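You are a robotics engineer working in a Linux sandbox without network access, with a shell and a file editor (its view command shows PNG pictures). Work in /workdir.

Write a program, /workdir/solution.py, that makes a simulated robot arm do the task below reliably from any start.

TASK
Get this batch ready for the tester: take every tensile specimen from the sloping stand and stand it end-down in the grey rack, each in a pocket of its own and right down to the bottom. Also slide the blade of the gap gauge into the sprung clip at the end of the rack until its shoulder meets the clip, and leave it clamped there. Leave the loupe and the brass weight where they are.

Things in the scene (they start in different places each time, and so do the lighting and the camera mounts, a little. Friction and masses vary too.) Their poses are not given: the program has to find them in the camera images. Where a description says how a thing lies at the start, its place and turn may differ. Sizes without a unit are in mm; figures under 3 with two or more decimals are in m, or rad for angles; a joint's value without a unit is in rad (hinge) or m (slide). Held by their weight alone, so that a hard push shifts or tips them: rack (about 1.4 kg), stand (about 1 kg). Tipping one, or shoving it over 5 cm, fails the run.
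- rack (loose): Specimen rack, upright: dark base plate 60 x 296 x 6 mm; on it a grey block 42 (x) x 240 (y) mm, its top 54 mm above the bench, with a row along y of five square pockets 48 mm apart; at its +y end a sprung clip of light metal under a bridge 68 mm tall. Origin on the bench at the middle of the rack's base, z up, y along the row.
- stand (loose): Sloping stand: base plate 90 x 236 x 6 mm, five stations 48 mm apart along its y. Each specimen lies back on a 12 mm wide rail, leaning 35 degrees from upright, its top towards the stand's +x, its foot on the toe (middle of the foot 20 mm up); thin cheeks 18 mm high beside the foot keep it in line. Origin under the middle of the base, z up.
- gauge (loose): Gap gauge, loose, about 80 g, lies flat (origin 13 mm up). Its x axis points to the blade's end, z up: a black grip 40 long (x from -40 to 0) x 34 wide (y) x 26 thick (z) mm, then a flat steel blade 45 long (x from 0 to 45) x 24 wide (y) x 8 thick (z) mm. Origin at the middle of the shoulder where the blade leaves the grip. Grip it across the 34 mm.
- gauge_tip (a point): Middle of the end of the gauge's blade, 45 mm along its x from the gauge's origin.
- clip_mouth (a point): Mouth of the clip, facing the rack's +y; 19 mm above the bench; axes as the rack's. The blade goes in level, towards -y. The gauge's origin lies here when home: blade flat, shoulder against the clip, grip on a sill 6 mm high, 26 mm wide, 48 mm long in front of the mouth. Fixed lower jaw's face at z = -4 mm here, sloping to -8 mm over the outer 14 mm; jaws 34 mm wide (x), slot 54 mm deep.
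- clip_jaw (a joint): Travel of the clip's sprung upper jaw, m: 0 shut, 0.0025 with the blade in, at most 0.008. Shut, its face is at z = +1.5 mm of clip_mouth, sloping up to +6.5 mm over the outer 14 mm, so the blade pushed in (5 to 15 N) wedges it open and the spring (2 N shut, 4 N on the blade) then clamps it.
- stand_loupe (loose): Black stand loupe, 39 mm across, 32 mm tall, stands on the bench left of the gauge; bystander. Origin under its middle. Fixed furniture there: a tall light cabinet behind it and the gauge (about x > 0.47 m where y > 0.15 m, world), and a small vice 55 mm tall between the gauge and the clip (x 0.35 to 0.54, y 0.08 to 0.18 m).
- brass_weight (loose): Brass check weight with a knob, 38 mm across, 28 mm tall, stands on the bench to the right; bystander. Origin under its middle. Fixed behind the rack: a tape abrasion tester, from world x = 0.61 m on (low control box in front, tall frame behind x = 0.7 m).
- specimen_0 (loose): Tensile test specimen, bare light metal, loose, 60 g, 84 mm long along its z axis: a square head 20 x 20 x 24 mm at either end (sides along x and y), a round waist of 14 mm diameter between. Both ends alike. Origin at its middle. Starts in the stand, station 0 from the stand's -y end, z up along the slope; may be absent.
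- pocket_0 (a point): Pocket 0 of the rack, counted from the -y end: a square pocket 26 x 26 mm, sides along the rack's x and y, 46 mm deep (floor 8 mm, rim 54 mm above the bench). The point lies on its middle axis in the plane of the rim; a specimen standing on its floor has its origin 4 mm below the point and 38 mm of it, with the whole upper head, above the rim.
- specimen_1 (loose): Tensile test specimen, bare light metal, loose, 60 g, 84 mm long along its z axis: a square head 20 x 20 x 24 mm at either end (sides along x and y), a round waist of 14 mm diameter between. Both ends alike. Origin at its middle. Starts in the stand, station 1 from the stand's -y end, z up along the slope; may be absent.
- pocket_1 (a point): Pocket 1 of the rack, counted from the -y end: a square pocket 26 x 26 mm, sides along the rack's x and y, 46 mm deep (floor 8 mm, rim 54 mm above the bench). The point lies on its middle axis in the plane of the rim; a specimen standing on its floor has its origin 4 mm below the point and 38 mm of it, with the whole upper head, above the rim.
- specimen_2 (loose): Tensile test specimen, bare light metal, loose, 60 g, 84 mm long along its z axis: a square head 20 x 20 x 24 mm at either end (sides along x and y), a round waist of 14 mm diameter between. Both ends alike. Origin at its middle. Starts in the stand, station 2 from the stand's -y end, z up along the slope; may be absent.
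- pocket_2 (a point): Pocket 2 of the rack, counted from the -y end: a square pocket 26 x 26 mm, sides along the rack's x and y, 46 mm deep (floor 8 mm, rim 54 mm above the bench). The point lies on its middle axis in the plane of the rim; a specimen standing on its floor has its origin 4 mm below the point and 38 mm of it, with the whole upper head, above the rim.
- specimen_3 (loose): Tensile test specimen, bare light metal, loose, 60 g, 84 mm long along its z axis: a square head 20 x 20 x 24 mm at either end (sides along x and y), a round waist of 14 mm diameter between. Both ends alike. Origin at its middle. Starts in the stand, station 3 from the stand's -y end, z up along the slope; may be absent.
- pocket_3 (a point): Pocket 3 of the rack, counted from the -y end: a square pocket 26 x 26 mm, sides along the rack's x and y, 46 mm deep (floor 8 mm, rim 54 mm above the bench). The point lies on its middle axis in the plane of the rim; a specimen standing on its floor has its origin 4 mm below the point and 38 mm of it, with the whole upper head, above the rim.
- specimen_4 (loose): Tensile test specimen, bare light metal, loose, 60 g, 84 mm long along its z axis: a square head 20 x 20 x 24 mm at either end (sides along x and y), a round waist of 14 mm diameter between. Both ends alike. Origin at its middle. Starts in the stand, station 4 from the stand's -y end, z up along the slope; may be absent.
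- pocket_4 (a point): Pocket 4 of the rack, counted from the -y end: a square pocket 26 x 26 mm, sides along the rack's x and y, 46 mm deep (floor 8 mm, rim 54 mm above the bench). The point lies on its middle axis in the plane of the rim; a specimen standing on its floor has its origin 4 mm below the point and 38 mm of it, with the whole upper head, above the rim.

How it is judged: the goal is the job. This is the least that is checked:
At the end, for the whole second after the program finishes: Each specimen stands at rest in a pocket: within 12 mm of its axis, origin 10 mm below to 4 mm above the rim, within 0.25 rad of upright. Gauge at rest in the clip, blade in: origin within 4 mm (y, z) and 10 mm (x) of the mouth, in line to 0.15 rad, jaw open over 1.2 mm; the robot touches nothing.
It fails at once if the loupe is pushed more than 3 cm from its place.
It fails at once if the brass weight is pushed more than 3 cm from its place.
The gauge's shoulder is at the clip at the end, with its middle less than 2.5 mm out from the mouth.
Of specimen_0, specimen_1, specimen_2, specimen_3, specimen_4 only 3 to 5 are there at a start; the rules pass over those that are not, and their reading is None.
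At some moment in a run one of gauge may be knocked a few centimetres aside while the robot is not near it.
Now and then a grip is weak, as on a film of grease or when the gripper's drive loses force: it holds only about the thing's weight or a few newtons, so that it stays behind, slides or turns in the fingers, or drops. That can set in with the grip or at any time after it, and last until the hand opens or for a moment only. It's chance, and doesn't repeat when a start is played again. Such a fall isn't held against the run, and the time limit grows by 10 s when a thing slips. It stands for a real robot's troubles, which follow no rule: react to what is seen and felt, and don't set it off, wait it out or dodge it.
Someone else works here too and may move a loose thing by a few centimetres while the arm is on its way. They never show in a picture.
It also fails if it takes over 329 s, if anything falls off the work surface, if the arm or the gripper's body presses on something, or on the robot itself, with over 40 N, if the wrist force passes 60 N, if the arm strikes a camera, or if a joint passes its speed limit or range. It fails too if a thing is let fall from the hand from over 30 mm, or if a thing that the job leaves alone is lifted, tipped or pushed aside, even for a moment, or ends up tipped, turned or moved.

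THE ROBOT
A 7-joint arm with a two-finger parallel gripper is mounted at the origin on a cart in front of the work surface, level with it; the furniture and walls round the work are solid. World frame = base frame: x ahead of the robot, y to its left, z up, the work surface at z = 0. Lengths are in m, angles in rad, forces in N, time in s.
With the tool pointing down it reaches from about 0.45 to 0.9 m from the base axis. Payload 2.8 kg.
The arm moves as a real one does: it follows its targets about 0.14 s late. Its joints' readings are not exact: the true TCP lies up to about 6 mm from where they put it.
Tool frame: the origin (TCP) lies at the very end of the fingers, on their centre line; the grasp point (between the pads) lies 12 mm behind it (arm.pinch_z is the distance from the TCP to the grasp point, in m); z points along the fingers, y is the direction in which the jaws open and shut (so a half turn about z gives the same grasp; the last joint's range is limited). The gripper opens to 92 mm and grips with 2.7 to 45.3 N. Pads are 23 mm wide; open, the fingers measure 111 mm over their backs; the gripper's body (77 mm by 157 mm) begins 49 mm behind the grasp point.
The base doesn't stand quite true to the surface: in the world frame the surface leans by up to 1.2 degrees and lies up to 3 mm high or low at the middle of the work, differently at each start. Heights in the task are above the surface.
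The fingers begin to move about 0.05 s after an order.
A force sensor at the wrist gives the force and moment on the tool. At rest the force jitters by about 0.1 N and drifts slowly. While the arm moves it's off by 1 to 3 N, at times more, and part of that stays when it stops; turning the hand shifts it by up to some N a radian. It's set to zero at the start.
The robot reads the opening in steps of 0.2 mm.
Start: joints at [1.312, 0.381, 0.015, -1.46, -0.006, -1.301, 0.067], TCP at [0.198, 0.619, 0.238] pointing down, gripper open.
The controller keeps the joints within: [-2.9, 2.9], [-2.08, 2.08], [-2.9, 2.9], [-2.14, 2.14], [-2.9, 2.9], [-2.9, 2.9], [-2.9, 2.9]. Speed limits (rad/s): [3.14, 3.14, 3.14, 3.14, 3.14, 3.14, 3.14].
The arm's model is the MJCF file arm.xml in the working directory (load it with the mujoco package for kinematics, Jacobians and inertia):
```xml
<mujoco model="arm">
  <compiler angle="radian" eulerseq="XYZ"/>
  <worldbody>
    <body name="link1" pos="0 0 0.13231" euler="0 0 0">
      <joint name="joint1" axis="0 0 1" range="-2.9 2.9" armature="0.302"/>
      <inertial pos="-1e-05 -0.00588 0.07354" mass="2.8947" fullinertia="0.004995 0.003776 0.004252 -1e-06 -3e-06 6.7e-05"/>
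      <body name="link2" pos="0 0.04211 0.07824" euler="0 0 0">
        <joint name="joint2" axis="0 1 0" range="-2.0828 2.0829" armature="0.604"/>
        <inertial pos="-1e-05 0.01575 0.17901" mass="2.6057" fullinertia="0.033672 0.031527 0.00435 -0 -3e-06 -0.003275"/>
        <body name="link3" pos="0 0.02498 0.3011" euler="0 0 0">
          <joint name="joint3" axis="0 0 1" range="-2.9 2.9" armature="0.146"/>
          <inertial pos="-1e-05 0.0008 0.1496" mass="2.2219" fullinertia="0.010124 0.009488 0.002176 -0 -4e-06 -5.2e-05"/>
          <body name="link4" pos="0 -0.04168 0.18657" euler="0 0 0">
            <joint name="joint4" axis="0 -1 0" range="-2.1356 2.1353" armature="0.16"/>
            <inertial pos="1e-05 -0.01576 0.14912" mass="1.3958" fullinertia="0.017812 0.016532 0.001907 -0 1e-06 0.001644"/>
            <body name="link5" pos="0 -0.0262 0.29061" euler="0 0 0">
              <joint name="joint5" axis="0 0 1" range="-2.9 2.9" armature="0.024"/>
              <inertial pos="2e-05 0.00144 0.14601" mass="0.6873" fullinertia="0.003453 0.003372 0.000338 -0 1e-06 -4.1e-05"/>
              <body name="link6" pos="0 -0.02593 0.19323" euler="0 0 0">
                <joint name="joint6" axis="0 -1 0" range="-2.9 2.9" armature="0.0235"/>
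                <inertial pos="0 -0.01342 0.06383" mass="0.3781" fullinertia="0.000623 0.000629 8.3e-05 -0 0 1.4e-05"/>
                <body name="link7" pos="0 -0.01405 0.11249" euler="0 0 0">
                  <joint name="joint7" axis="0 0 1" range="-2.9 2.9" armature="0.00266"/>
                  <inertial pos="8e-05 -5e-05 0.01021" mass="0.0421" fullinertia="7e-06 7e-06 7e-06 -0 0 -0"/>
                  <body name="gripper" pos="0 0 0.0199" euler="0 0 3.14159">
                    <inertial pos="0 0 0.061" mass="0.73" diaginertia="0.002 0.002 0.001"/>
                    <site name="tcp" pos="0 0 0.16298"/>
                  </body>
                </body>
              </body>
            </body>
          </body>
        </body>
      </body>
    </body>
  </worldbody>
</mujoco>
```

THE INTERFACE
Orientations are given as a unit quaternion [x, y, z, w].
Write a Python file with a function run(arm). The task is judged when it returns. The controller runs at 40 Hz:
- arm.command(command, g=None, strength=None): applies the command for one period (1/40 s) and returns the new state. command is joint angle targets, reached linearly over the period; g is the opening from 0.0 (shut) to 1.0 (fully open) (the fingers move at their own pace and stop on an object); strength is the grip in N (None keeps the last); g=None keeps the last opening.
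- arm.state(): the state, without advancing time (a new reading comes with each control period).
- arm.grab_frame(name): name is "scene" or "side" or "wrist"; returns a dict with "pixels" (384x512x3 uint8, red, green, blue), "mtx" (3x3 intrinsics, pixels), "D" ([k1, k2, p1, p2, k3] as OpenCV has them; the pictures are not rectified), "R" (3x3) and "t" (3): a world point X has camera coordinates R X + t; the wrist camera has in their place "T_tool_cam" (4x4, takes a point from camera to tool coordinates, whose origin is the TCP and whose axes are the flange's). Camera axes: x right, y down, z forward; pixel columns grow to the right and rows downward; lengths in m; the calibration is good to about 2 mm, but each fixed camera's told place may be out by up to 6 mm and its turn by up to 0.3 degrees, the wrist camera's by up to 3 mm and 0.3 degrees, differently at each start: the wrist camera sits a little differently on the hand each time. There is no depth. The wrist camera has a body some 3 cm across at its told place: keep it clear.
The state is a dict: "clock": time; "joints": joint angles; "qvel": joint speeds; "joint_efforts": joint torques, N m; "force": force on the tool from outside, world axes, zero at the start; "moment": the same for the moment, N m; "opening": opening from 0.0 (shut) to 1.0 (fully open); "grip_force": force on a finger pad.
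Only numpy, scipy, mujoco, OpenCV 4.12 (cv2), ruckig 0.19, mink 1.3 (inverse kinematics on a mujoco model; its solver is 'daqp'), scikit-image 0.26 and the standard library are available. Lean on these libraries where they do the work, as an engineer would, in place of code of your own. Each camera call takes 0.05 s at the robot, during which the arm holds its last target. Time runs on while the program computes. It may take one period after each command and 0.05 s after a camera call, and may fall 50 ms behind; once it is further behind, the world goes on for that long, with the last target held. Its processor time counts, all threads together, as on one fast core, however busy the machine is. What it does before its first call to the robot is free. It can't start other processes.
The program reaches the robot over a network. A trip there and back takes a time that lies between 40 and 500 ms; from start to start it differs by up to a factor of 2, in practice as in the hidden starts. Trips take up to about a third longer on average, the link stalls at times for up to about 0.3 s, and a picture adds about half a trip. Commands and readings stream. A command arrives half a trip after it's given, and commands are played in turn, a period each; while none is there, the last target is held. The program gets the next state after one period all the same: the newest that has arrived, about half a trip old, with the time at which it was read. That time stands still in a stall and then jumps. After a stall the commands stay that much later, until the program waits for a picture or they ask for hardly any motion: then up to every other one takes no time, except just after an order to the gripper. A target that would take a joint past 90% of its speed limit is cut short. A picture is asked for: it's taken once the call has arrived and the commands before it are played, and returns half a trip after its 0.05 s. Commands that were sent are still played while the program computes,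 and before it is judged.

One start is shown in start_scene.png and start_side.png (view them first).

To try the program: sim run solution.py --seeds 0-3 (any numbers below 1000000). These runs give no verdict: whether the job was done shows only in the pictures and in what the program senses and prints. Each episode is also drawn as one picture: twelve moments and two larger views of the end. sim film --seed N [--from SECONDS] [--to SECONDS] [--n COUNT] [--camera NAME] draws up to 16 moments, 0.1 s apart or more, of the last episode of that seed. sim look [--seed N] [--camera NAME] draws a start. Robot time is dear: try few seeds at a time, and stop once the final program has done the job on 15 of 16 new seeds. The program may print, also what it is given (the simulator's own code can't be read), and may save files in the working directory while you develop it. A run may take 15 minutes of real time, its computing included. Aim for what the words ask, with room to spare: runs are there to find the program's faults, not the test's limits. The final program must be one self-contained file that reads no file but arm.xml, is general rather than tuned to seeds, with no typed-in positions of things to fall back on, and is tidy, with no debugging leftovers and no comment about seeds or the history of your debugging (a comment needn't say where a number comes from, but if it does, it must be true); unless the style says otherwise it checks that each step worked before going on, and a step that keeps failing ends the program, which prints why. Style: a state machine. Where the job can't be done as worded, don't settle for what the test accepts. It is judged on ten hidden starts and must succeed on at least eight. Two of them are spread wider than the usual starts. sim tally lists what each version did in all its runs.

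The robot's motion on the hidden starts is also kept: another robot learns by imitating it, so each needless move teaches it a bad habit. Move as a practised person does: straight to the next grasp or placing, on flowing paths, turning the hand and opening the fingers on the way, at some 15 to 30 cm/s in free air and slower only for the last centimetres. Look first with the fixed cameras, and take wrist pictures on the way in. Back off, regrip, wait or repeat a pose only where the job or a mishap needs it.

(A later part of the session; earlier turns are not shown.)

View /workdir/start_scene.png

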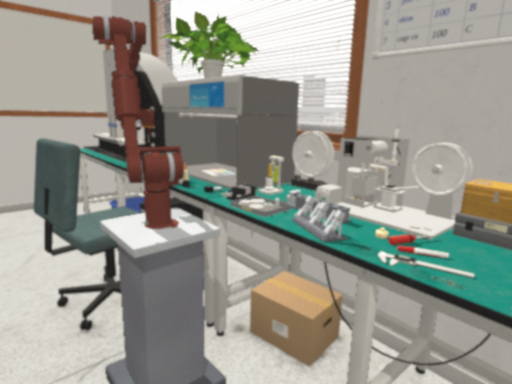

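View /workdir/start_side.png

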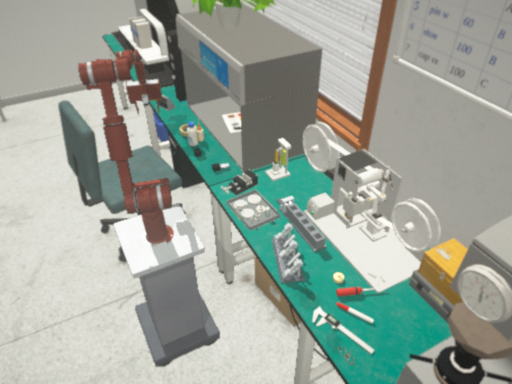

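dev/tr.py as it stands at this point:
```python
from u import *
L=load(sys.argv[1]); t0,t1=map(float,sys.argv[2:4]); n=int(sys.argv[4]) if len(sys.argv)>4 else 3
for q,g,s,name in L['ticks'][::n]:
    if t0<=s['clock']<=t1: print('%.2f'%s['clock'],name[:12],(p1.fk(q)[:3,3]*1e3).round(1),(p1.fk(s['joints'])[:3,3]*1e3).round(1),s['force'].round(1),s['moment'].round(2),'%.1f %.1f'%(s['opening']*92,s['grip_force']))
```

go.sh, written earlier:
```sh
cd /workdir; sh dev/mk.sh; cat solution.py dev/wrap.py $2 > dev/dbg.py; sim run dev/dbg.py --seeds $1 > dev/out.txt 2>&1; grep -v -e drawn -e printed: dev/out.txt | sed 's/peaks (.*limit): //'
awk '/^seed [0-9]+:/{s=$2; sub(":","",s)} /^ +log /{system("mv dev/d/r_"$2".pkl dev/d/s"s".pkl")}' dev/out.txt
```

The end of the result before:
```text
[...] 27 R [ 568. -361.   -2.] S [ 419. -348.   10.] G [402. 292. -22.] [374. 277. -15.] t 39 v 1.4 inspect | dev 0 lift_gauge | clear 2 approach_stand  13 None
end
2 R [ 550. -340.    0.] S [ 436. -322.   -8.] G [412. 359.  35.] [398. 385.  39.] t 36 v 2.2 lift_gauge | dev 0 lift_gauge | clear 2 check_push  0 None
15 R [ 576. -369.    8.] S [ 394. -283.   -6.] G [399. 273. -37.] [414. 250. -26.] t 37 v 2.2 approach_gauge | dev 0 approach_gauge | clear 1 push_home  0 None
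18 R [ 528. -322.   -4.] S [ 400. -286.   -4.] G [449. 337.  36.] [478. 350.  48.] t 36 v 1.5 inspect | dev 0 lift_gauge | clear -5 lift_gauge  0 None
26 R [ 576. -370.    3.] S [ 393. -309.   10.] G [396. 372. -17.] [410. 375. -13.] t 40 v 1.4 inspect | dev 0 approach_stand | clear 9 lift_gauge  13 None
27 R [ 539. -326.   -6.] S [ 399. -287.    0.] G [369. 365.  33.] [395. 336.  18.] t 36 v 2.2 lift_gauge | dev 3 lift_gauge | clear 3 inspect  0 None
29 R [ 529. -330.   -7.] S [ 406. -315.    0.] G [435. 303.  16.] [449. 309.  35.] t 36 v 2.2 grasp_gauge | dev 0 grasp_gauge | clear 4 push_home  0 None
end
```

```bash
cd /workdir && sh dev/go.sh 300,203 2>&1 | sed 's/peaks (.*limit): //' | tail -30
```

```text
seed 300: ran (63.78 s, 3.07 s of it while the program computed)
  {'wrist_N': 15.01, 'joint_speed': 0.45}; upsets: ['rack was moved 15 mm at 4.5 s']
    36.9 s: the grip went slack
    41.6 s: the rack has to move to make room for the gauge
      push: shoved 16.3 gauge [-0.0, 1.4, 2.4, 0.1, -0.1, 0.1] F [-3.7  1.6  6.3]
    Done: 5 specimens in the rack and the gauge home (gap seen: -1.1 mm).
    log 1799223853.640
seed 203: ran (64.04 s, 2.99 s of it while the program computed)
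  {'wrist_N': 6.59, 'joint_speed': 0.46}; upsets: ['rack was moved 23 mm at 8.8 s', 'gauge knocked at 24.3 s']
    35.6 s: the rack has to move to make room for the gauge
    46.4 s: the grip went slack
    54.0 s: the gauge is not home yet
      push: shoved 31.2 gauge [-13.0, 0.6, -0.2, 0.0, -0.1, -0.1] F [-0.   0.6 -4.3]
    55.1 s: the gauge slid in the fingers
      push: shoved 31.7 gauge [-5.5, 1.0, 0.1, 0.0, -0.0, -0.1] F [-0.3  0.7 -4.9]
      push: shoved 32.5 gauge [1.0, 2.3, -0.0, -0.1, -0.1, -0.3] F [3.3 7.  3.1]
    Done: 4 specimens in the rack and the gauge home (gap seen: -1.8 mm).
    log 1799223854.463
2 run
```

```bash
cd /workdir && python dev/tr.py 300 41 63 8 | cut -c1-150; ls -t pics | head -4
```

```bash
cd /workdir && python dev/tr.py 203 36 42 6 | cut -c1-150;  python dev/tr.py 203 50 62 6 | cut -c1-150
```

```text
41.04 insert_speci [ 530.2 -479.1   78.9] [ 530.1 -479.    98.9] [-1.4  0.7 -0.2] [-0.02 -0.03  0.04] 20.0 18.0
41.24 insert_speci [ 530.2 -479.2   73. ] [ 530.2 -479.    84.8] [-1.5  0.8 -1.2] [-0.01 -0.02  0.05] 20.0 18.0
41.43 insert_speci [ 530.2 -479.2   72.8] [ 530.1 -479.    74.7] [-2.1  0.9 -0.3] [-0.01 -0.04  0.04] 20.0 18.0
41.95 nudge_rack [ 530.2 -479.2   72.9] [ 530.4 -479.3   73.1] [-1.6  0.5  0.1] [-0.02 -0.02  0.05] 33.0 0.0
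42.16 nudge_rack [ 530.2 -479.2   82.9] [ 530.2 -479.2   72.8] [-1.6  0.4  0.1] [-0.01 -0.03  0.05] 33.0 0.0
42.34 nudge_rack [ 530.  -473.7  114.1] [ 529.1 -478.4   72.9] [-1.8 -0.1 -0.4] [-0.01 -0.03  0.04] 33.0 0.0
42.56 nudge_rack [ 528.4 -435.9  128.6] [ 528.6 -478.    97.9] [-0.3 -1.   2. ] [-0.11 -0.14  0.05] 33.0 0.0
42.76 nudge_rack [ 526.2 -382.3  132.5] [ 527.2 -459.5  125.7] [-2.3  0.2  0.9] [-0.11 -0.01  0.05] 33.0 0.0
42.94 nudge_rack [ 524.  -328.4  136.3] [ 527.3 -412.2  132.3] [-1.5  1.   0.6] [-0.02 -0.02  0.05] 33.0 0.0
43.14 nudge_rack [ 521.8 -275.   140. ] [ 526.6 -356.6  136.4] [ 0.2 -0.1  1.3] [ 0.05 -0.06  0.04] 33.0 0.0
43.36 nudge_rack [ 520.3 -240.1  142.5] [ 524.2 -298.4  140.6] [-1.9 -1.   2.9] [-0.   -0.01  0.03] 33.0 0.0
43.56 nudge_rack [ 520.2 -236.   142.8] [ 521.  -252.1  143.9] [-2.   1.5  0.9] [ 0.04 -0.01  0.04] 33.0 0.0
44.23 nudge_rack [ 520.2 -236.   142.8] [ 520.  -236.2  142.8] [-1.8  0.4  0.2] [-0.01 -0.03  0.04] 33.0 0.0
44.43 nudge_rack [ 520.2 -236.1  137.2] [ 520.1 -236.1  142.7] [-1.7  0.4  0.2] [-0.01 -0.02  0.05] 33.0 0.0
44.64 nudge_rack [ 520.2 -237.   112.8] [ 520.5 -236.2  141.6] [-1.4  0.7  0.8] [-0.01 -0.01  0.04] 33.0 0.0
44.82 nudge_rack [ 520.2 -237.9   85.1] [ 521.  -236.4  126.6] [-0.9 -1.2  0.8] [-0.02 -0.02  0.03] 33.0 0.0
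45.04 nudge_rack [ 520.3 -238.2   69.5] [ 520.6 -237.1   97.9] [-1.9  0.9 -0.7] [-0.01 -0.03  0.04] 33.0 0.0
45.24 nudge_rack [ 520.4 -238.3   60.5] [ 521.3 -237.9   86.1] [-1.4  1.3  0.7] [-0.01 -0.01  0.04] 33.0 0.0
45.42 nudge_rack [ 520.4 -238.3   57.8] [ 520.5 -238.2   71.3] [-1.6  0.4  0.1] [-0.02 -0.02  0.04] 33.0 0.0
45.64 nudge_rack [ 520.4 -238.3   57.7] [ 520.5 -238.4   61.2] [-1.3  0.8 -0.4] [-0.01 -0.02  0.05] 33.0 0.0
45.84 nudge_rack [ 520.4 -238.3   57.7] [ 520.5 -238.4   58. ] [-1.5  0.4  0.2] [-0.01 -0.02  0.04] 28.9 0.0
46.04 nudge_rack [ 520.4 -238.3   57.7] [ 520.5 -238.1   57.9] [-1.9  0.7  0.7] [ 0.06 -0.02  0.04] 19.6 35.0
46.04 nudge_rack [ 522.5 -238.4   57.7] [ 520.5 -238.1   57.9] [-1.9  0.7  0.7] [ 0.06 -0.02  0.04] 19.6 35.0
46.43 nudge_rack [ 529.4 -238.4   57.8] [ 520.4 -238.1   57.9] [-1.8  0.9  1.6] [ 0.09 -0.04  0.05] 19.6 35.0
46.64 nudge_rack [ 537.4 -238.5   57.9] [ 520.4 -238.1   57.8] [-1.6  1.2  5.7] [ 0.19 -0.09  0.13] 19.6 35.0
46.82 nudge_rack [ 543.1 -238.5   58. ] [ 523.4 -238.5   57.8] [-5.2  2.6  8.3] [0.23 0.54 0.13] 19.6 35.0
47.04 nudge_rack [ 543.9 -238.5   58. ] [ 531.2 -239.6   57.9] [-5.8  2.5 10.2] [0.25 0.64 0.03] 19.6 35.0
47.23 nudge_rack [ 543.9 -238.5   58. ] [ 537.1 -240.6   58. ] [-5.6  2.   9. ] [0.27 0.64 0.02] 19.6 35.0
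47.44 approach_gau [ 543.9 -238.5   58. ] [ 541.1 -241.3   56.8] [-1.7  0.2  0.2] [ 0.   -0.01  0.05] 27.5 0.0
47.64 approach_gau [ 543.9 -238.5   65.4] [ 542.3 -239.9   56.8] [-2.2  0.6  0.4] [-0.02 -0.01  0.04] 32.9 0.0
47.84 approach_gau [ 543.7 -238.1   97.7] [ 544.2 -237.5   57.4] [-2.1  0.2  0.1] [-0.02 -0.02  0.04] 33.0 0.0
48.04 approach_gau [ 537.1 -219.8  124.7] [ 543.4 -237.3   63.5] [-2.4  0.3  0.3] [-0.01 -0.03  0.04] 33.0 0.0
48.24 approach_gau [ 520.  -172.8  131.2] [ 543.8 -237.7   95. ] [-1.2 -0.4  0.1] [-0.02 -0.05  0.05] 33.0 0.0
48.44 approach_gau [ 501.6 -122.2  135.2] [ 538.8 -222.4  124.1] [-2.2 -0.2  1.1] [-0.08 -0.04  0.05] 44.1 0.0
48.64 approach_gau [483.3 -71.6 139.2] [ 522.9 -175.6  132.5] [-2.   0.1 -1. ] [-0.02 -0.02  0.04] 44.9 0.0
48.84 approach_gau [464.9 -21.  143.2] [ 505.  -123.9  136.8] [-2.1  1.2  0.5] [-0.02 -0.03  0.04] 44.9 0.0
49.04 approach_gau [446.5  29.6 147.1] [486.8 -72.2 140.8] [-2.8 -0.   0.6] [-0.02 -0.02  0.04] 44.9 0.0
49.23 approach_gau [428.1  80.2 151.1] [469.1 -23.6 144.7] [-1.6  1.   0.5] [-0.02 -0.03  0.04] 44.9 0.0
49.44 approach_gau [409.9 130.5 151.2] [449.7  29.2 148.9] [-2.   0.9 -1.2] [-0.02 -0.03  0.05] 44.9 0.0
49.64 approach_gau [392.3 179.4 138.9] [431.1  79.9 152.8] [-1.1  0.6 -0.9] [-0.01 -0.03  0.04] 44.9 0.0
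49.84 approach_gau [374.9 228.  123.1] [412.4 130.1 152.9] [-0.8  0.5 -0.9] [-0.01 -0.04  0.05] 44.9 0.0
50.04 approach_gau [361.1 266.4 110.6] [394.6 179.3 143. ] [-2.9 -1.2  1.7] [-0.03 -0.02  0.05] 44.9 0.0
50.23 approach_gau [358.3 274.3 108. ] [377.1 225.5 127.7] [-2.7 -0.1 -0.8] [-0.02 -0.02  0.06] 44.9 0.0
50.43 approach_gau [358.3 274.4 108. ] [361.  263.6 113.7] [-2.5  0.9  1.1] [0.03 0.   0.05] 44.9 0.0
51.02 grasp_gauge [358.2 273.9 105.5] [358.7 273.7 108.1] [-2.1  0.7  0.1] [-0.03 -0.04  0.07] 44.9 0.0
51.23 grasp_gauge [357.3 270.6  85.7] [359.2 273.1 107.3] [-2.4  1.3  0.2] [-0.02 -0.03  0.06] 44.9 0.0
51.41 grasp_gauge [356.3 266.8  57.5] [359.1 272.4  97.7] [-2.2  2.   1. ] [-0.03 -0.04  0.06] 44.9 0.0
51.62 grasp_gauge [356.1 266.   33.2] [357.8 268.9  69.8] [-0.8  0.1  0.9] [-0.03 -0.03  0.05] 44.9 0.0
51.82 grasp_gauge [356.1 265.9  16.8] [357.1 266.9  44.7] [-1.7 -0.5  0.6] [-0.02 -0.03  0.05] 44.9 0.0
52.02 grasp_gauge [356.1 265.9   9.3] [356.7 266.3  23.3] [-1.6 -0.1 -0.1] [-0.01 -0.03  0.05] 44.9 0.0
52.23 grasp_gauge [356.1 265.9   8.1] [356.6 266.1  12.2] [-2.5  1.3  0.7] [-0.02 -0.03  0.04] 44.9 0.0
52.42 grasp_gauge [356.1 265.9   8.1] [356.5 266.2   8.8] [-1.9  0.7  0.2] [-0.03 -0.04  0.05] 44.9 0.0
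52.62 lift_gauge [356.1 265.9   8.1] [356.6 266.3   8.6] [-2.   0.6  1. ] [-0.03  0.    0.05] 34.0 34.9
52.82 lift_gauge [356.1 265.9  13.9] [356.5 266.3   8.6] [-1.9  0.4  1.8] [-0.02 -0.01  0.04] 34.0 34.9
53.02 lift_gauge [356.1 265.9  47.5] [356.3 265.7   9.4] [-2.1  0.7 -1.4] [-0.02 -0.02  0.05] 34.0 34.9
53.23 lift_gauge [357.5 262.2  96.8] [355.  266.   29.3] [-1.7  0.8 -1.2] [-0.01 -0.03  0.05] 34.0 34.9
53.42 lift_gauge [370.  230.8 124.9] [355.1 266.1  74.2] [-3.1  1.7 -0.4] [ 0.01 -0.03  0.05] 34.0 34.9
53.62 lift_gauge [389.1 182.8 139.5] [362.9 249.1 113.6] [-0.4  1.3  0.9] [ 0.03 -0.01  0.05] 34.0 34.9
53.83 lift_gauge [408.5 134.3 150.1] [380.4 205.6 132.4] [-0.5 -1.  -0.9] [-0.02 -0.02  0.06] 34.0 34.9
54.02 lift_gauge [428.8  85.7 145.1] [397.8 156.4 144.1] [-1.  -0.4 -2.1] [-0.02 -0.02  0.06] 34.0 34.9
54.22 lift_gauge [449.4  37.  134.3] [416.7 110.1 147. ] [-1.6  0.8  0.7] [-0.04 -0.02  0.06] 34.0 34.9
54.32 lift_gauge [470.  -11.8 123.4] [426.9  86.  143.4] [-1.2  1.6 -0.9] [-0.03 -0.02  0.07] 34.0 34.9
54.62 lift_gauge [490.6 -60.5 112.6] [449.8  24.9 131. ] [-1.9  1.4 -1.2] [-0.16 -0.03  0.07] 34.0 34.9
54.83 lift_gauge [ 511.1 -108.8  101.8] [463.6   6.  126.4] [-2.2  3.8 -1.8] [-0.02 -0.03  0.08] 34.0 34.9
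55.02 lift_gauge [ 524.6 -140.8   94.7] [483.5 -39.3 116.2] [-1.7  2.2 -1.4] [-0.04 -0.01  0.08] 34.0 34.9
55.23 aim_gauge [ 526.2 -144.6   93.8] [505.2 -89.9 104.9] [-1.7  2.2 -1.6] [-0.05 -0.03  0.08] 34.0 34.9
55.88 enter_clip [ 526.2 -144.6   93.8] [ 527.1 -141.9   93.9] [-1.3  2.4 -0.3] [-0.05 -0.01  0.07] 34.0 34.9
56.08 enter_clip [ 528.9 -143.2   89.2] [ 526.8 -143.3   93.8] [-1.3  2.5 -0.4] [-0.05 -0.01  0.07] 34.0 34.9
56.28 enter_clip [ 540.3 -137.2   69.1] [ 526.8 -143.7   91.8] [-1.1  2.2  0.2] [-0.05 -0.01  0.09] 34.0 34.9
56.48 enter_clip [ 547.3 -133.7   48.7] [ 534.7 -139.8   78.5] [-1.7  2.9 -0.2] [-0.07 -0.    0.06] 34.0 34.9
56.68 enter_clip [ 547.8 -134.1   32.5] [ 545.6 -135.3   56.7] [-1.9  2.8  0.5] [-0.11 -0.03  0.08] 34.0 34.9
56.88 enter_clip [ 547.8 -136.3   21.5] [ 548.9 -135.4   40.7] [-1.7  2.1 -1. ] [-0.11 -0.01  0.07] 34.0 34.9
57.08 enter_clip [ 547.5 -141.7   19.9] [ 549.1 -135.4   26.1] [-2.   2.7 -0.8] [-0.11 -0.01  0.07] 34.0 34.9
57.28 enter_clip [ 547.3 -145.2   20. ] [ 548.  -138.7   20.5] [-1.6  2.6 -0.8] [-0.12 -0.01  0.07] 34.0 34.9
57.48 push_home [ 547.3 -145.5   19.9] [ 546.3 -143.6   19.2] [-0.8  2.4 -0.9] [-0.13 -0.03  0.07] 34.0 34.9
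57.67 push_home [ 547.3 -145.6   19. ] [ 546.4 -146.    19.5] [-1.5  2.1 -0.4] [-0.12 -0.01  0.06] 34.0 34.9
57.88 push_home [ 547.3 -145.9   16.9] [ 547.5 -148.5   19.7] [-2.   1.5 -0.2] [-0.19 -0.02  0.09] 34.0 34.9
58.08 push_home [ 547.3 -146.    16.4] [ 547.6 -147.8   16.5] [-1.5  2.6 -0.3] [-0.09 -0.01  0.08] 34.0 34.9
58.27 push_home [ 545.6 -174.8   16.5] [ 547.9 -145.7   15.6] [-1.2  2.4 -0.5] [-0.06 -0.02  0.09] 34.0 34.9
58.48 check_push [ 544.7 -189.9   16.6] [ 544.1 -154.9   15.5] [-2.   7.3 -5.2] [0.87 0.03 0.08] 34.0 34.9
58.68 check_push [ 544.7 -189.9   16.6] [ 546.3 -183.    17.8] [-1.3  2.6 -3.3] [ 0.46 -0.39  0.09] 34.0 34.9
59.25 check_push [ 544.7 -189.9   16.6] [ 545.  -190.4   18. ] [-5.3  4.2  6.2] [ 0.45 -0.63 -0.07] 34.0 34.9
59.46 inspect [ 544.7 -189.9   17.1] [ 546.2 -190.7   18.2] [-2.   3.2  6.1] [-0.1  -0.34  0.1 ] 44.3 0.0
59.65 inspect [ 544.7 -189.9   33.6] [ 546.2 -190.9   18.2] [-2.4  2.9  5.8] [-0.13 -0.31  0.08] 44.9 0.0
59.84 inspect [ 544.7 -189.9   71.6] [ 542.7 -189.8   20.7] [-1.3  3.  -1.9] [-0.05 -0.01  0.07] 44.9 0.0
60.06 inspect [ 544.5 -191.3  109.8] [ 543.8 -190.5   53.1] [-2.6  3.1 -0.4] [-0.06 -0.01  0.09] 44.9 0.0
60.26 inspect [ 542.2 -205.9  131.5] [ 544.6 -190.8   92.6] [-1.6  2.6 -0.9] [-0.05  0.01  0.09] 44.9 0.0
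60.46 inspect [ 538.5 -229.9  141.5] [ 543.6 -198.8  122.8] [-1.1  3.   0.6] [-0.04 -0.02  0.06] 44.9 0.0
60.65 inspect [ 534.7 -254.2  151. ] [ 540.1 -218.8  135.7] [-1.8  2.6 -0.5] [-0.05 -0.02  0.08] 44.9 0.0
60.86 inspect [ 531.  -278.5  160.5] [ 536.2 -244.   146.5] [-1.1  2.1 -1.8] [-0.05 -0.01  0.08] 44.9 0.0
61.06 inspect [ 527.2 -302.9  170.1] [ 532.6 -268.4  157.5] [-1.3  2.2 -0.6] [-0.04 -0.02  0.07] 44.9 0.0
61.26 inspect [ 523.4 -327.2  179.6] [ 528.8 -292.7  167.2] [-2.3  2.1  0.5] [-0.03 -0.02  0.08] 44.9 0.0
61.46 inspect [ 520.6 -345.5  186.8] [ 525.  -316.9  176.7] [-3.9  1.1 -0. ] [-0.03 -0.04  0.06] 44.9 0.0
61.66 inspect [ 520.1 -348.7  188. ] [ 521.1 -339.6  185.3] [-0.2  0.1  0.2] [-0.03 -0.02  0.04] 44.9 0.0
61.84 inspect [ 520.1 -348.7  188. ] [ 518.5 -348.3  188.4] [-1.8 -0.3  0.2] [-0.08  0.02  0.05] 44.9 0.0
film_81_300.png
film_81_203.png
film_79_300.png
film_78_303.png
```

```text
36.09 nudge_rack [ 551.9 -251.8   85.3] [ 551.8 -251.9   78. ] [-0.1  3.5  0.1] [-0.11  0.01  0.01] 33.0 0.0
36.23 nudge_rack [ 551.9 -249.8  106.9] [ 550.7 -251.5   78.1] [ 0.   3.7 -0.6] [-0.12 -0.02  0.  ] 33.0 0.0
36.38 nudge_rack [ 551.8 -232.3  125. ] [ 548.9 -250.9   90. ] [-0.1  4.4 -0.4] [-0.1   0.01 -0.  ] 33.0 0.0
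36.54 nudge_rack [ 551.8 -196.   130.9] [ 550.9 -245.   114.6] [0.4 3.5 0.3] [-0.17 -0.01  0.01] 33.0 0.0
36.68 nudge_rack [ 551.7 -155.6  134.2] [ 553.3 -221.1  128.9] [-0.5  3.2  0.3] [-0.16  0.01  0.01] 33.0 0.0
36.84 nudge_rack [ 551.7 -115.3  137.4] [ 553.8 -179.9  134.1] [-0.8  3.2 -0.3] [-0.1   0.    0.01] 33.0 0.0
36.99 nudge_rack [551.6 -74.9 140.7] [ 553.9 -139.2  137.5] [2.1 3.3 0.2] [-0.12  0.01  0.  ] 33.0 0.0
37.12 nudge_rack [551.6 -36.1 143.8] [ 553.8 -103.1  140.4] [-0.2  3.1 -1.3] [-0.09 -0.    0.01] 33.0 0.0
37.28 nudge_rack [551.5 -12.2 145.7] [553.8 -60.6 143.8] [-1.4  4.   1.7] [-0.1   0.01 -0.  ] 33.0 0.0
37.44 nudge_rack [551.5  -7.7 146.1] [553.8 -22.7 146.7] [-0.7  3.3 -0.1] [-0.03 -0.    0.01] 33.0 0.0
37.58 nudge_rack [551.5  -7.7 146.1] [552.9  -9.  147.2] [-0.1  3.7  0.4] [-0.07 -0.    0.01] 33.0 0.0
38.12 nudge_rack [551.5  -7.7 145.9] [551.6  -9.  146.4] [0.1 3.6 0.5] [-0.1   0.01 -0.  ] 33.0 0.0
38.27 nudge_rack [551.6  -7.9 140.5] [551.6  -8.9 146.4] [ 0.1  3.5 -0. ] [-0.12 -0.    0.02] 33.0 0.0
38.42 nudge_rack [551.7  -8.2 123.4] [551.6  -8.3 145.2] [0.1 3.  0.9] [-0.12  0.01 -0.  ] 33.0 0.0
38.58 nudge_rack [551.9  -8.7 101.3] [551.9  -8.2 133.4] [-0.8  4.1  0.3] [-0.11 -0.02  0.01] 33.0 0.0
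38.73 nudge_rack [552.1  -9.1  83.2] [551.8  -8.2 112.7] [ 0.4  3.  -0.3] [-0.11  0.01  0.  ] 33.0 0.0
38.88 nudge_rack [552.2  -9.4  72.8] [551.8  -8.2  93.7] [-0.1  3.5 -1. ] [-0.11 -0.    0.  ] 33.0 0.0
39.03 nudge_rack [552.3  -9.5  65.7] [551.9  -8.5  78.4] [-0.1  2.9  0.1] [-0.11  0.01  0.01] 33.0 0.0
39.18 nudge_rack [552.3  -9.6  61.7] [552.2  -9.   69.8] [ 0.5  3.3 -0.1] [-0.11  0.    0.01] 33.0 0.0
39.33 nudge_rack [552.3  -9.6  61.1] [552.3  -9.4  64.1] [-0.4  3.4  0.3] [-0.11 -0.   -0.  ] 33.0 0.0
39.48 nudge_rack [552.3  -9.6  61.1] [552.3  -9.7  61.5] [-0.   3.4 -0.1] [-0.11 -0.01  0.01] 33.0 0.0
39.63 nudge_rack [552.3  -9.6  61.1] [552.4  -9.1  61.2] [-0.   1.3 -0.3] [-0.42 -0.04 -0.02] 19.6 35.0
39.77 nudge_rack [552.3  -9.7  61.1] [552.4  -9.2  61.2] [-0.1  3.6  1. ] [-0.05  0.01  0.02] 19.6 35.0
39.85 nudge_rack [552.3 -11.6  61.1] [552.4  -9.2  61.2] [-0.1  3.6  1.2] [-0.    0.02 -0.  ] 19.6 35.0
40.08 nudge_rack [552.3 -16.6  61.2] [552.4  -9.2  61.2] [-0.2  4.   1.3] [ 0.04  0.01 -0.  ] 19.6 35.0
40.22 nudge_rack [552.3 -22.6  61.3] [552.4  -9.2  61.2] [-0.1  4.4  1.3] [ 0.11  0.04 -0.04] 19.6 35.0
40.38 nudge_rack [552.3 -28.6  61.4] [552.5 -12.8  61.2] [0.2 6.7 3.9] [ 0.49  0.02 -0.  ] 19.6 35.0
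40.52 nudge_rack [552.3 -34.5  61.6] [552.4 -19.   61.3] [-0.5  7.   4.5] [0.51 0.02 0.01] 19.6 35.0
40.67 nudge_rack [552.2 -38.6  61.6] [552.2 -25.4  61.3] [0.9 7.  5.2] [ 0.52 -0.05  0.05] 19.6 35.0
40.83 nudge_rack [552.2 -39.6  61.7] [552.1 -31.6  61.4] [0.3 6.7 4.6] [ 0.5  -0.01  0.04] 19.6 35.0
40.98 nudge_rack [552.2 -39.6  61.7] [552.1 -36.8  61.4] [0.3 7.1 4.1] [ 0.48 -0.02  0.02] 19.6 35.0
41.13 nudge_rack [552.2 -39.6  61.7] [551.9 -39.6  61.4] [0.6 4.3 0.1] [-0.11 -0.07  0.01] 21.6 0.0
41.15 approach_gau [552.2 -39.6  62.8] [551.6 -40.2  61.2] [ 0.1  3.8 -0. ] [-0.1   0.01  0.  ] 23.9 0.0
41.42 approach_gau [552.2 -39.6  75. ] [551.3 -42.6  60.9] [-0.1  3.6 -0.2] [-0.09  0.    0.01] 33.0 0.0
41.58 approach_gau [551.7 -39.  101.2] [551.3 -43.2  60.9] [0.  3.4 0.3] [-0.11 -0.01  0.01] 33.0 0.0
41.73 approach_gau [543.5 -29.1 123.2] [550.8 -41.7  64.1] [-0.5  3.3 -0.9] [-0.12 -0.    0.01] 33.0 0.0
41.88 approach_gau [522.   -3.5 132.6] [551.5 -40.4  82.4] [-0.6  2.9 -1.7] [-0.11 -0.    0.  ] 33.0 0.0
50.02 lift_gauge [490.2  79.1 116. ] [430.7 118.8 143.9] [1.3 5.5 0.6] [-0.18  0.12  0.08] 34.0 35.0
50.17 lift_gauge [517.5  61.7 102.7] [458.2 100.2 131.1] [2.1 4.1 1. ] [-0.14  0.1   0.08] 34.0 35.0
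50.32 lift_gauge [529.2  54.3  97. ] [490.3  80.1 116. ] [ 4.   3.3 -0.7] [-0.15  0.11  0.07] 34.0 35.0
50.46 aim_gauge [530.1  53.7  96.6] [514.9  62.3 104.2] [ 4.6  3.9 -0.9] [-0.18  0.08  0.08] 34.0 35.0
50.62 aim_gauge [530.1  53.7  96.6] [527.3  55.9  98. ] [ 3.9  4.2 -0.8] [-0.14  0.1   0.08] 34.0 35.0
51.08 enter_clip [530.6  54.   95.9] [530.   54.   96.7] [ 3.8  4.2 -0.7] [-0.14  0.12  0.08] 34.0 35.0
51.26 enter_clip [535.3  56.7  88.5] [530.2  53.8  96.5] [ 3.8  4.  -0.4] [-0.14  0.13  0.08] 34.0 35.0
51.39 enter_clip [545.2  62.4  72.6] [530.5  53.7  96.2] [ 3.9  4.2 -0.4] [-0.16  0.14  0.08] 34.0 35.0
51.56 enter_clip [552.5  66.3  56.8] [533.7  56.5  89.8] [ 3.7  4.5 -0.5] [-0.17  0.14  0.08] 34.0 35.0
51.70 enter_clip [554.1  66.7  44. ] [542.   62.   76.4] [ 4.2  3.4 -1.3] [-0.16  0.12  0.1 ] 34.0 35.0
51.86 enter_clip [554.3  66.1  32.3] [551.2  65.1  59.5] [4.7 5.  0.3] [-0.24  0.11  0.09] 34.0 35.0
52.01 enter_clip [554.4  64.2  24.3] [554.3  66.5  46.8] [ 4.2  4.2 -0.6] [-0.23  0.13  0.11] 34.0 35.0
52.16 enter_clip [554.4  60.4  22.4] [555.9  66.5  35.6] [ 3.3  4.1 -0.3] [-0.22  0.12  0.1 ] 34.0 35.0
52.30 enter_clip [554.4  56.5  22.5] [554.8  65.   26.7] [4.6 4.5 0.4] [-0.22  0.12  0.1 ] 34.0 35.0
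52.46 enter_clip [554.3  54.9  22.5] [554.4  61.3  23.1] [ 4.7  3.9 -0.4] [-0.22  0.12  0.1 ] 34.0 35.0
52.61 push_home [554.3  54.7  22.5] [554.4  57.4  22.6] [ 4.1  4.2 -0.2] [-0.23  0.13  0.1 ] 34.0 35.0
52.76 push_home [554.4  54.7  22.1] [554.4  55.3  22.5] [ 4.1  4.1 -0.4] [-0.24  0.13  0.11] 34.0 35.0
52.90 push_home [554.4  54.5  20.7] [554.3  54.9  22.4] [ 4.1  4.5 -0.2] [-0.2   0.13  0.1 ] 34.0 35.0
53.06 push_home [554.4  54.3  19.3] [554.5  53.6  21.8] [ 4.   3.7 -0.2] [-0.23  0.13  0.1 ] 34.0 35.0
53.20 push_home [554.4  54.3  19. ] [554.4  53.7  20.3] [ 4.   4.6 -1.2] [-0.11  0.11  0.09] 34.0 35.0
53.35 push_home [554.4  46.   19.1] [554.3  55.5  19.1] [ 4.1  4.1 -0.9] [-0.11  0.13  0.08] 34.0 35.0
53.50 push_home [554.3  27.6  19.3] [555.2  55.2  18.9] [ 4.1  6.1 -1.4] [0.16 0.15 0.07] 34.0 35.0
53.64 check_push [554.3  27.3  19.3] [554.3  41.   17.7] [ 3.7  4.4 -1. ] [0.08 0.1  0.09] 34.0 34.9
53.81 check_push [554.3  27.3  19.3] [554.3  26.8  17.8] [ 3.9  5.  -2.4] [0.13 0.05 0.09] 34.0 34.9
54.25 finish_push [554.3  26.5  19.3] [553.7  26.6  18.6] [ 4.3  4.2 -5.8] [0.18 0.04 0.11] 34.0 34.9
54.39 finish_push [554.3  18.6  19.5] [553.7  26.6  18.8] [ 4.   4.4 -5.9] [0.19 0.06 0.1 ] 34.0 34.9
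54.56 finish_push [554.2  12.5  19.6] [553.9  24.8  19.2] [ 3.6  5.1 -5.9] [0.26 0.11 0.08] 34.0 34.9
54.71 check_push [554.2  12.3  19.6] [554.2  16.6  19.5] [ 4.3  4.5 -6.1] [0.22 0.07 0.09] 34.0 34.9
54.86 check_push [554.2  12.3  19.6] [554.2  12.6  19.5] [ 4.   4.7 -6.1] [0.16 0.08 0.1 ] 34.0 34.9
55.32 check_push [554.2  12.3  19.6] [554.2  12.6  19.6] [ 4.1  5.  -6.2] [0.2  0.08 0.09] 34.0 34.9
55.46 approach_gau [554.2  12.3  19.6] [554.1  11.7  20.6] [4.3 4.2 0.3] [-0.14  0.14  0.09] 41.6 0.0
55.62 approach_gau [554.2  12.3  23. ] [554.2   9.8  21.1] [ 3.9  4.4 -0. ] [-0.15  0.15  0.09] 44.9 0.0
55.76 approach_gau [554.2  12.3  40.7] [554.5   9.7  21.6] [4.1 3.8 0. ] [-0.16  0.13  0.09] 44.9 0.0
55.91 approach_gau [554.2  12.3  69.6] [553.1   9.6  29. ] [3.8 4.2 0.4] [-0.17  0.13  0.08] 44.9 0.0
56.06 approach_gau [554.2  12.7  98.7] [553.3  10.2  51.7] [3.8 4.8 0.6] [-0.15  0.12  0.09] 44.9 0.0
56.22 approach_gau [554.3  16.1 116.5] [554.2  10.6  82.5] [ 4.1  3.3 -0.1] [-0.16  0.14  0.09] 44.9 0.0
56.37 approach_gau [554.3  19.5 118.8] [553.9  12.7 107.6] [4.2 3.2 0.9] [-0.16  0.13  0.09] 44.9 0.0
56.51 approach_gau [554.3  19.9 118.5] [554.1  16.7 117.6] [4.  3.5 0.6] [-0.14  0.14  0.08] 44.9 0.0
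56.67 approach_gau [554.3  19.9 118.5] [553.9  19.3 118.5] [3.7 4.2 0.4] [-0.14  0.13  0.09] 44.9 0.0
57.12 grasp_gauge [554.3  19.8 117. ] [554.2  19.8 118.9] [4.  4.2 0.1] [-0.15  0.13  0.08] 44.9 0.0
57.27 grasp_gauge [554.3  18.5 105.8] [554.3  19.8 118.9] [3.8 4.3 0.4] [-0.14  0.15  0.09] 44.9 0.0
57.43 grasp_gauge [554.3  16.2  85.1] [556.9  20.1 114.8] [4.2 4.3 1.3] [-0.15  0.12  0.09] 44.9 0.0
57.58 grasp_gauge [554.4  14.5  64.4] [556.4  18.7  98. ] [4.2 5.7 0.6] [-0.15  0.14  0.1 ] 44.9 0.0
57.73 grasp_gauge [554.5  13.9  46.2] [554.7  15.9  76.2] [3.4 3.8 0.5] [-0.15  0.13  0.08] 44.9 0.0
57.87 grasp_gauge [554.6  13.7  32.2] [554.5  14.5  58.5] [3.4 4.8 0.6] [-0.15  0.12  0.1 ] 44.9 0.0
58.03 grasp_gauge [554.7  13.5  23.7] [554.9  13.7  39.9] [3.5 4.6 0.1] [-0.15  0.12  0.09] 44.9 0.0
58.18 grasp_gauge [554.7  13.4  19.6] [554.9  13.4  28.4] [4.6 3.7 1.2] [-0.16  0.12  0.09] 44.9 0.0
58.33 grasp_gauge [554.7  13.4  19. ] [554.9  13.3  22.2] [4.3 3.4 0.4] [-0.15  0.14  0.09] 44.9 0.0
58.48 grasp_gauge [554.7  13.4  19. ] [554.8  13.3  19.5] [4.3 4.3 0.1] [-0.15  0.13  0.1 ] 44.9 0.0
58.63 grasp_gauge [554.7  13.4  19. ] [554.6  13.4  19.2] [3.9 4.3 1.4] [-0.1   0.13  0.09] 34.0 34.9
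58.78 finish_push [554.7  12.9  19. ] [554.6  13.4  19.2] [3.7 4.2 0.5] [-0.13  0.13  0.08] 34.0 34.9
58.93 finish_push [554.7  11.6  19. ] [554.6  13.4  19.2] [3.7 4.5 0.8] [-0.06  0.13  0.09] 34.0 34.9
59.08 check_push [554.7  11.5  19. ] [554.6  13.4  19.2] [3.5 4.6 1.3] [-0.05  0.13  0.07] 34.0 34.9
59.23 check_push [554.7  11.5  19. ] [554.6  13.4  19.1] [3.5 5.  2. ] [0.01 0.14 0.03] 34.0 34.9
59.67 check_push [554.7  11.5  19. ] [554.7  12.9  19.1] [3.2 7.3 3.3] [0.36 0.18 0.1 ] 34.0 34.9
59.81 inspect [554.7  11.5  19.1] [555.2  10.3  18.4] [ 3.6  3.9 -0.2] [-0.13  0.11  0.09] 42.9 0.0
59.97 inspect [554.7  11.5  24.1] [555.    8.3  18.3] [3.7 4.3 0.3] [-0.15  0.11  0.09] 44.9 0.0
60.12 inspect [554.7  11.5  44.6] [554.1   8.2  18.4] [ 3.8  4.6 -0.1] [-0.14  0.12  0.08] 44.9 0.0
60.27 inspect [554.7  11.5  74. ] [551.3   8.3  29.2] [ 3.9  4.4 -1. ] [-0.15  0.12  0.09] 44.9 0.0
60.42 inspect [554.6  11.  103.3] [553.3   9.5  55.4] [ 4.1  4.  -0.9] [-0.14  0.13  0.09] 44.9 0.0
60.57 inspect [554.    4.4 125.2] [554.3   9.8  85.1] [ 3.9  4.2 -0.5] [-0.14  0.14  0.08] 44.9 0.0
60.72 inspect [552.5 -11.  135.9] [554.3   9.1 111.8] [4.3 4.1 0.8] [-0.15  0.12  0.09] 44.9 0.0
60.87 inspect [550.8 -28.9 143.6] [553.3   0.1 128.7] [ 3.8  3.3 -0.9] [-0.14  0.12  0.08] 44.9 0.0
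61.01 inspect [549.  -46.9 151.3] [551.6 -15.5 137.4] [2.5 5.2 0.1] [-0.17  0.1   0.08] 44.9 0.0
61.16 inspect [547.3 -64.8 158.9] [549.5 -32.2 143.1] [3.  5.2 1.2] [-0.2   0.1   0.07] 44.9 0.0
61.31 inspect [545.5 -82.8 166.6] [548.7 -44.6 149.8] [4.6 4.5 0.4] [-0.17  0.01  0.06] 44.9 0.0
61.47 inspect [ 543.8 -100.8  174.2] [546.6 -65.9 157.9] [1.1 5.  0.9] [-0.18  0.06  0.06] 44.9 0.0
61.62 inspect [ 542.  -118.7  181.9] [545.  -83.2 165.5] [3.  4.5 0.9] [-0.17  0.04  0.04] 44.9 0.0
61.77 inspect [ 540.4 -135.3  189. ] [ 543.2 -101.4  173.1] [1.1 5.2 0.2] [-0.16  0.03  0.03] 44.9 0.0
61.92 inspect [ 539.5 -144.1  192.7] [ 541.5 -119.3  180.8] [1.2 3.6 0.9] [-0.15  0.02  0.02] 44.9 0.0
```

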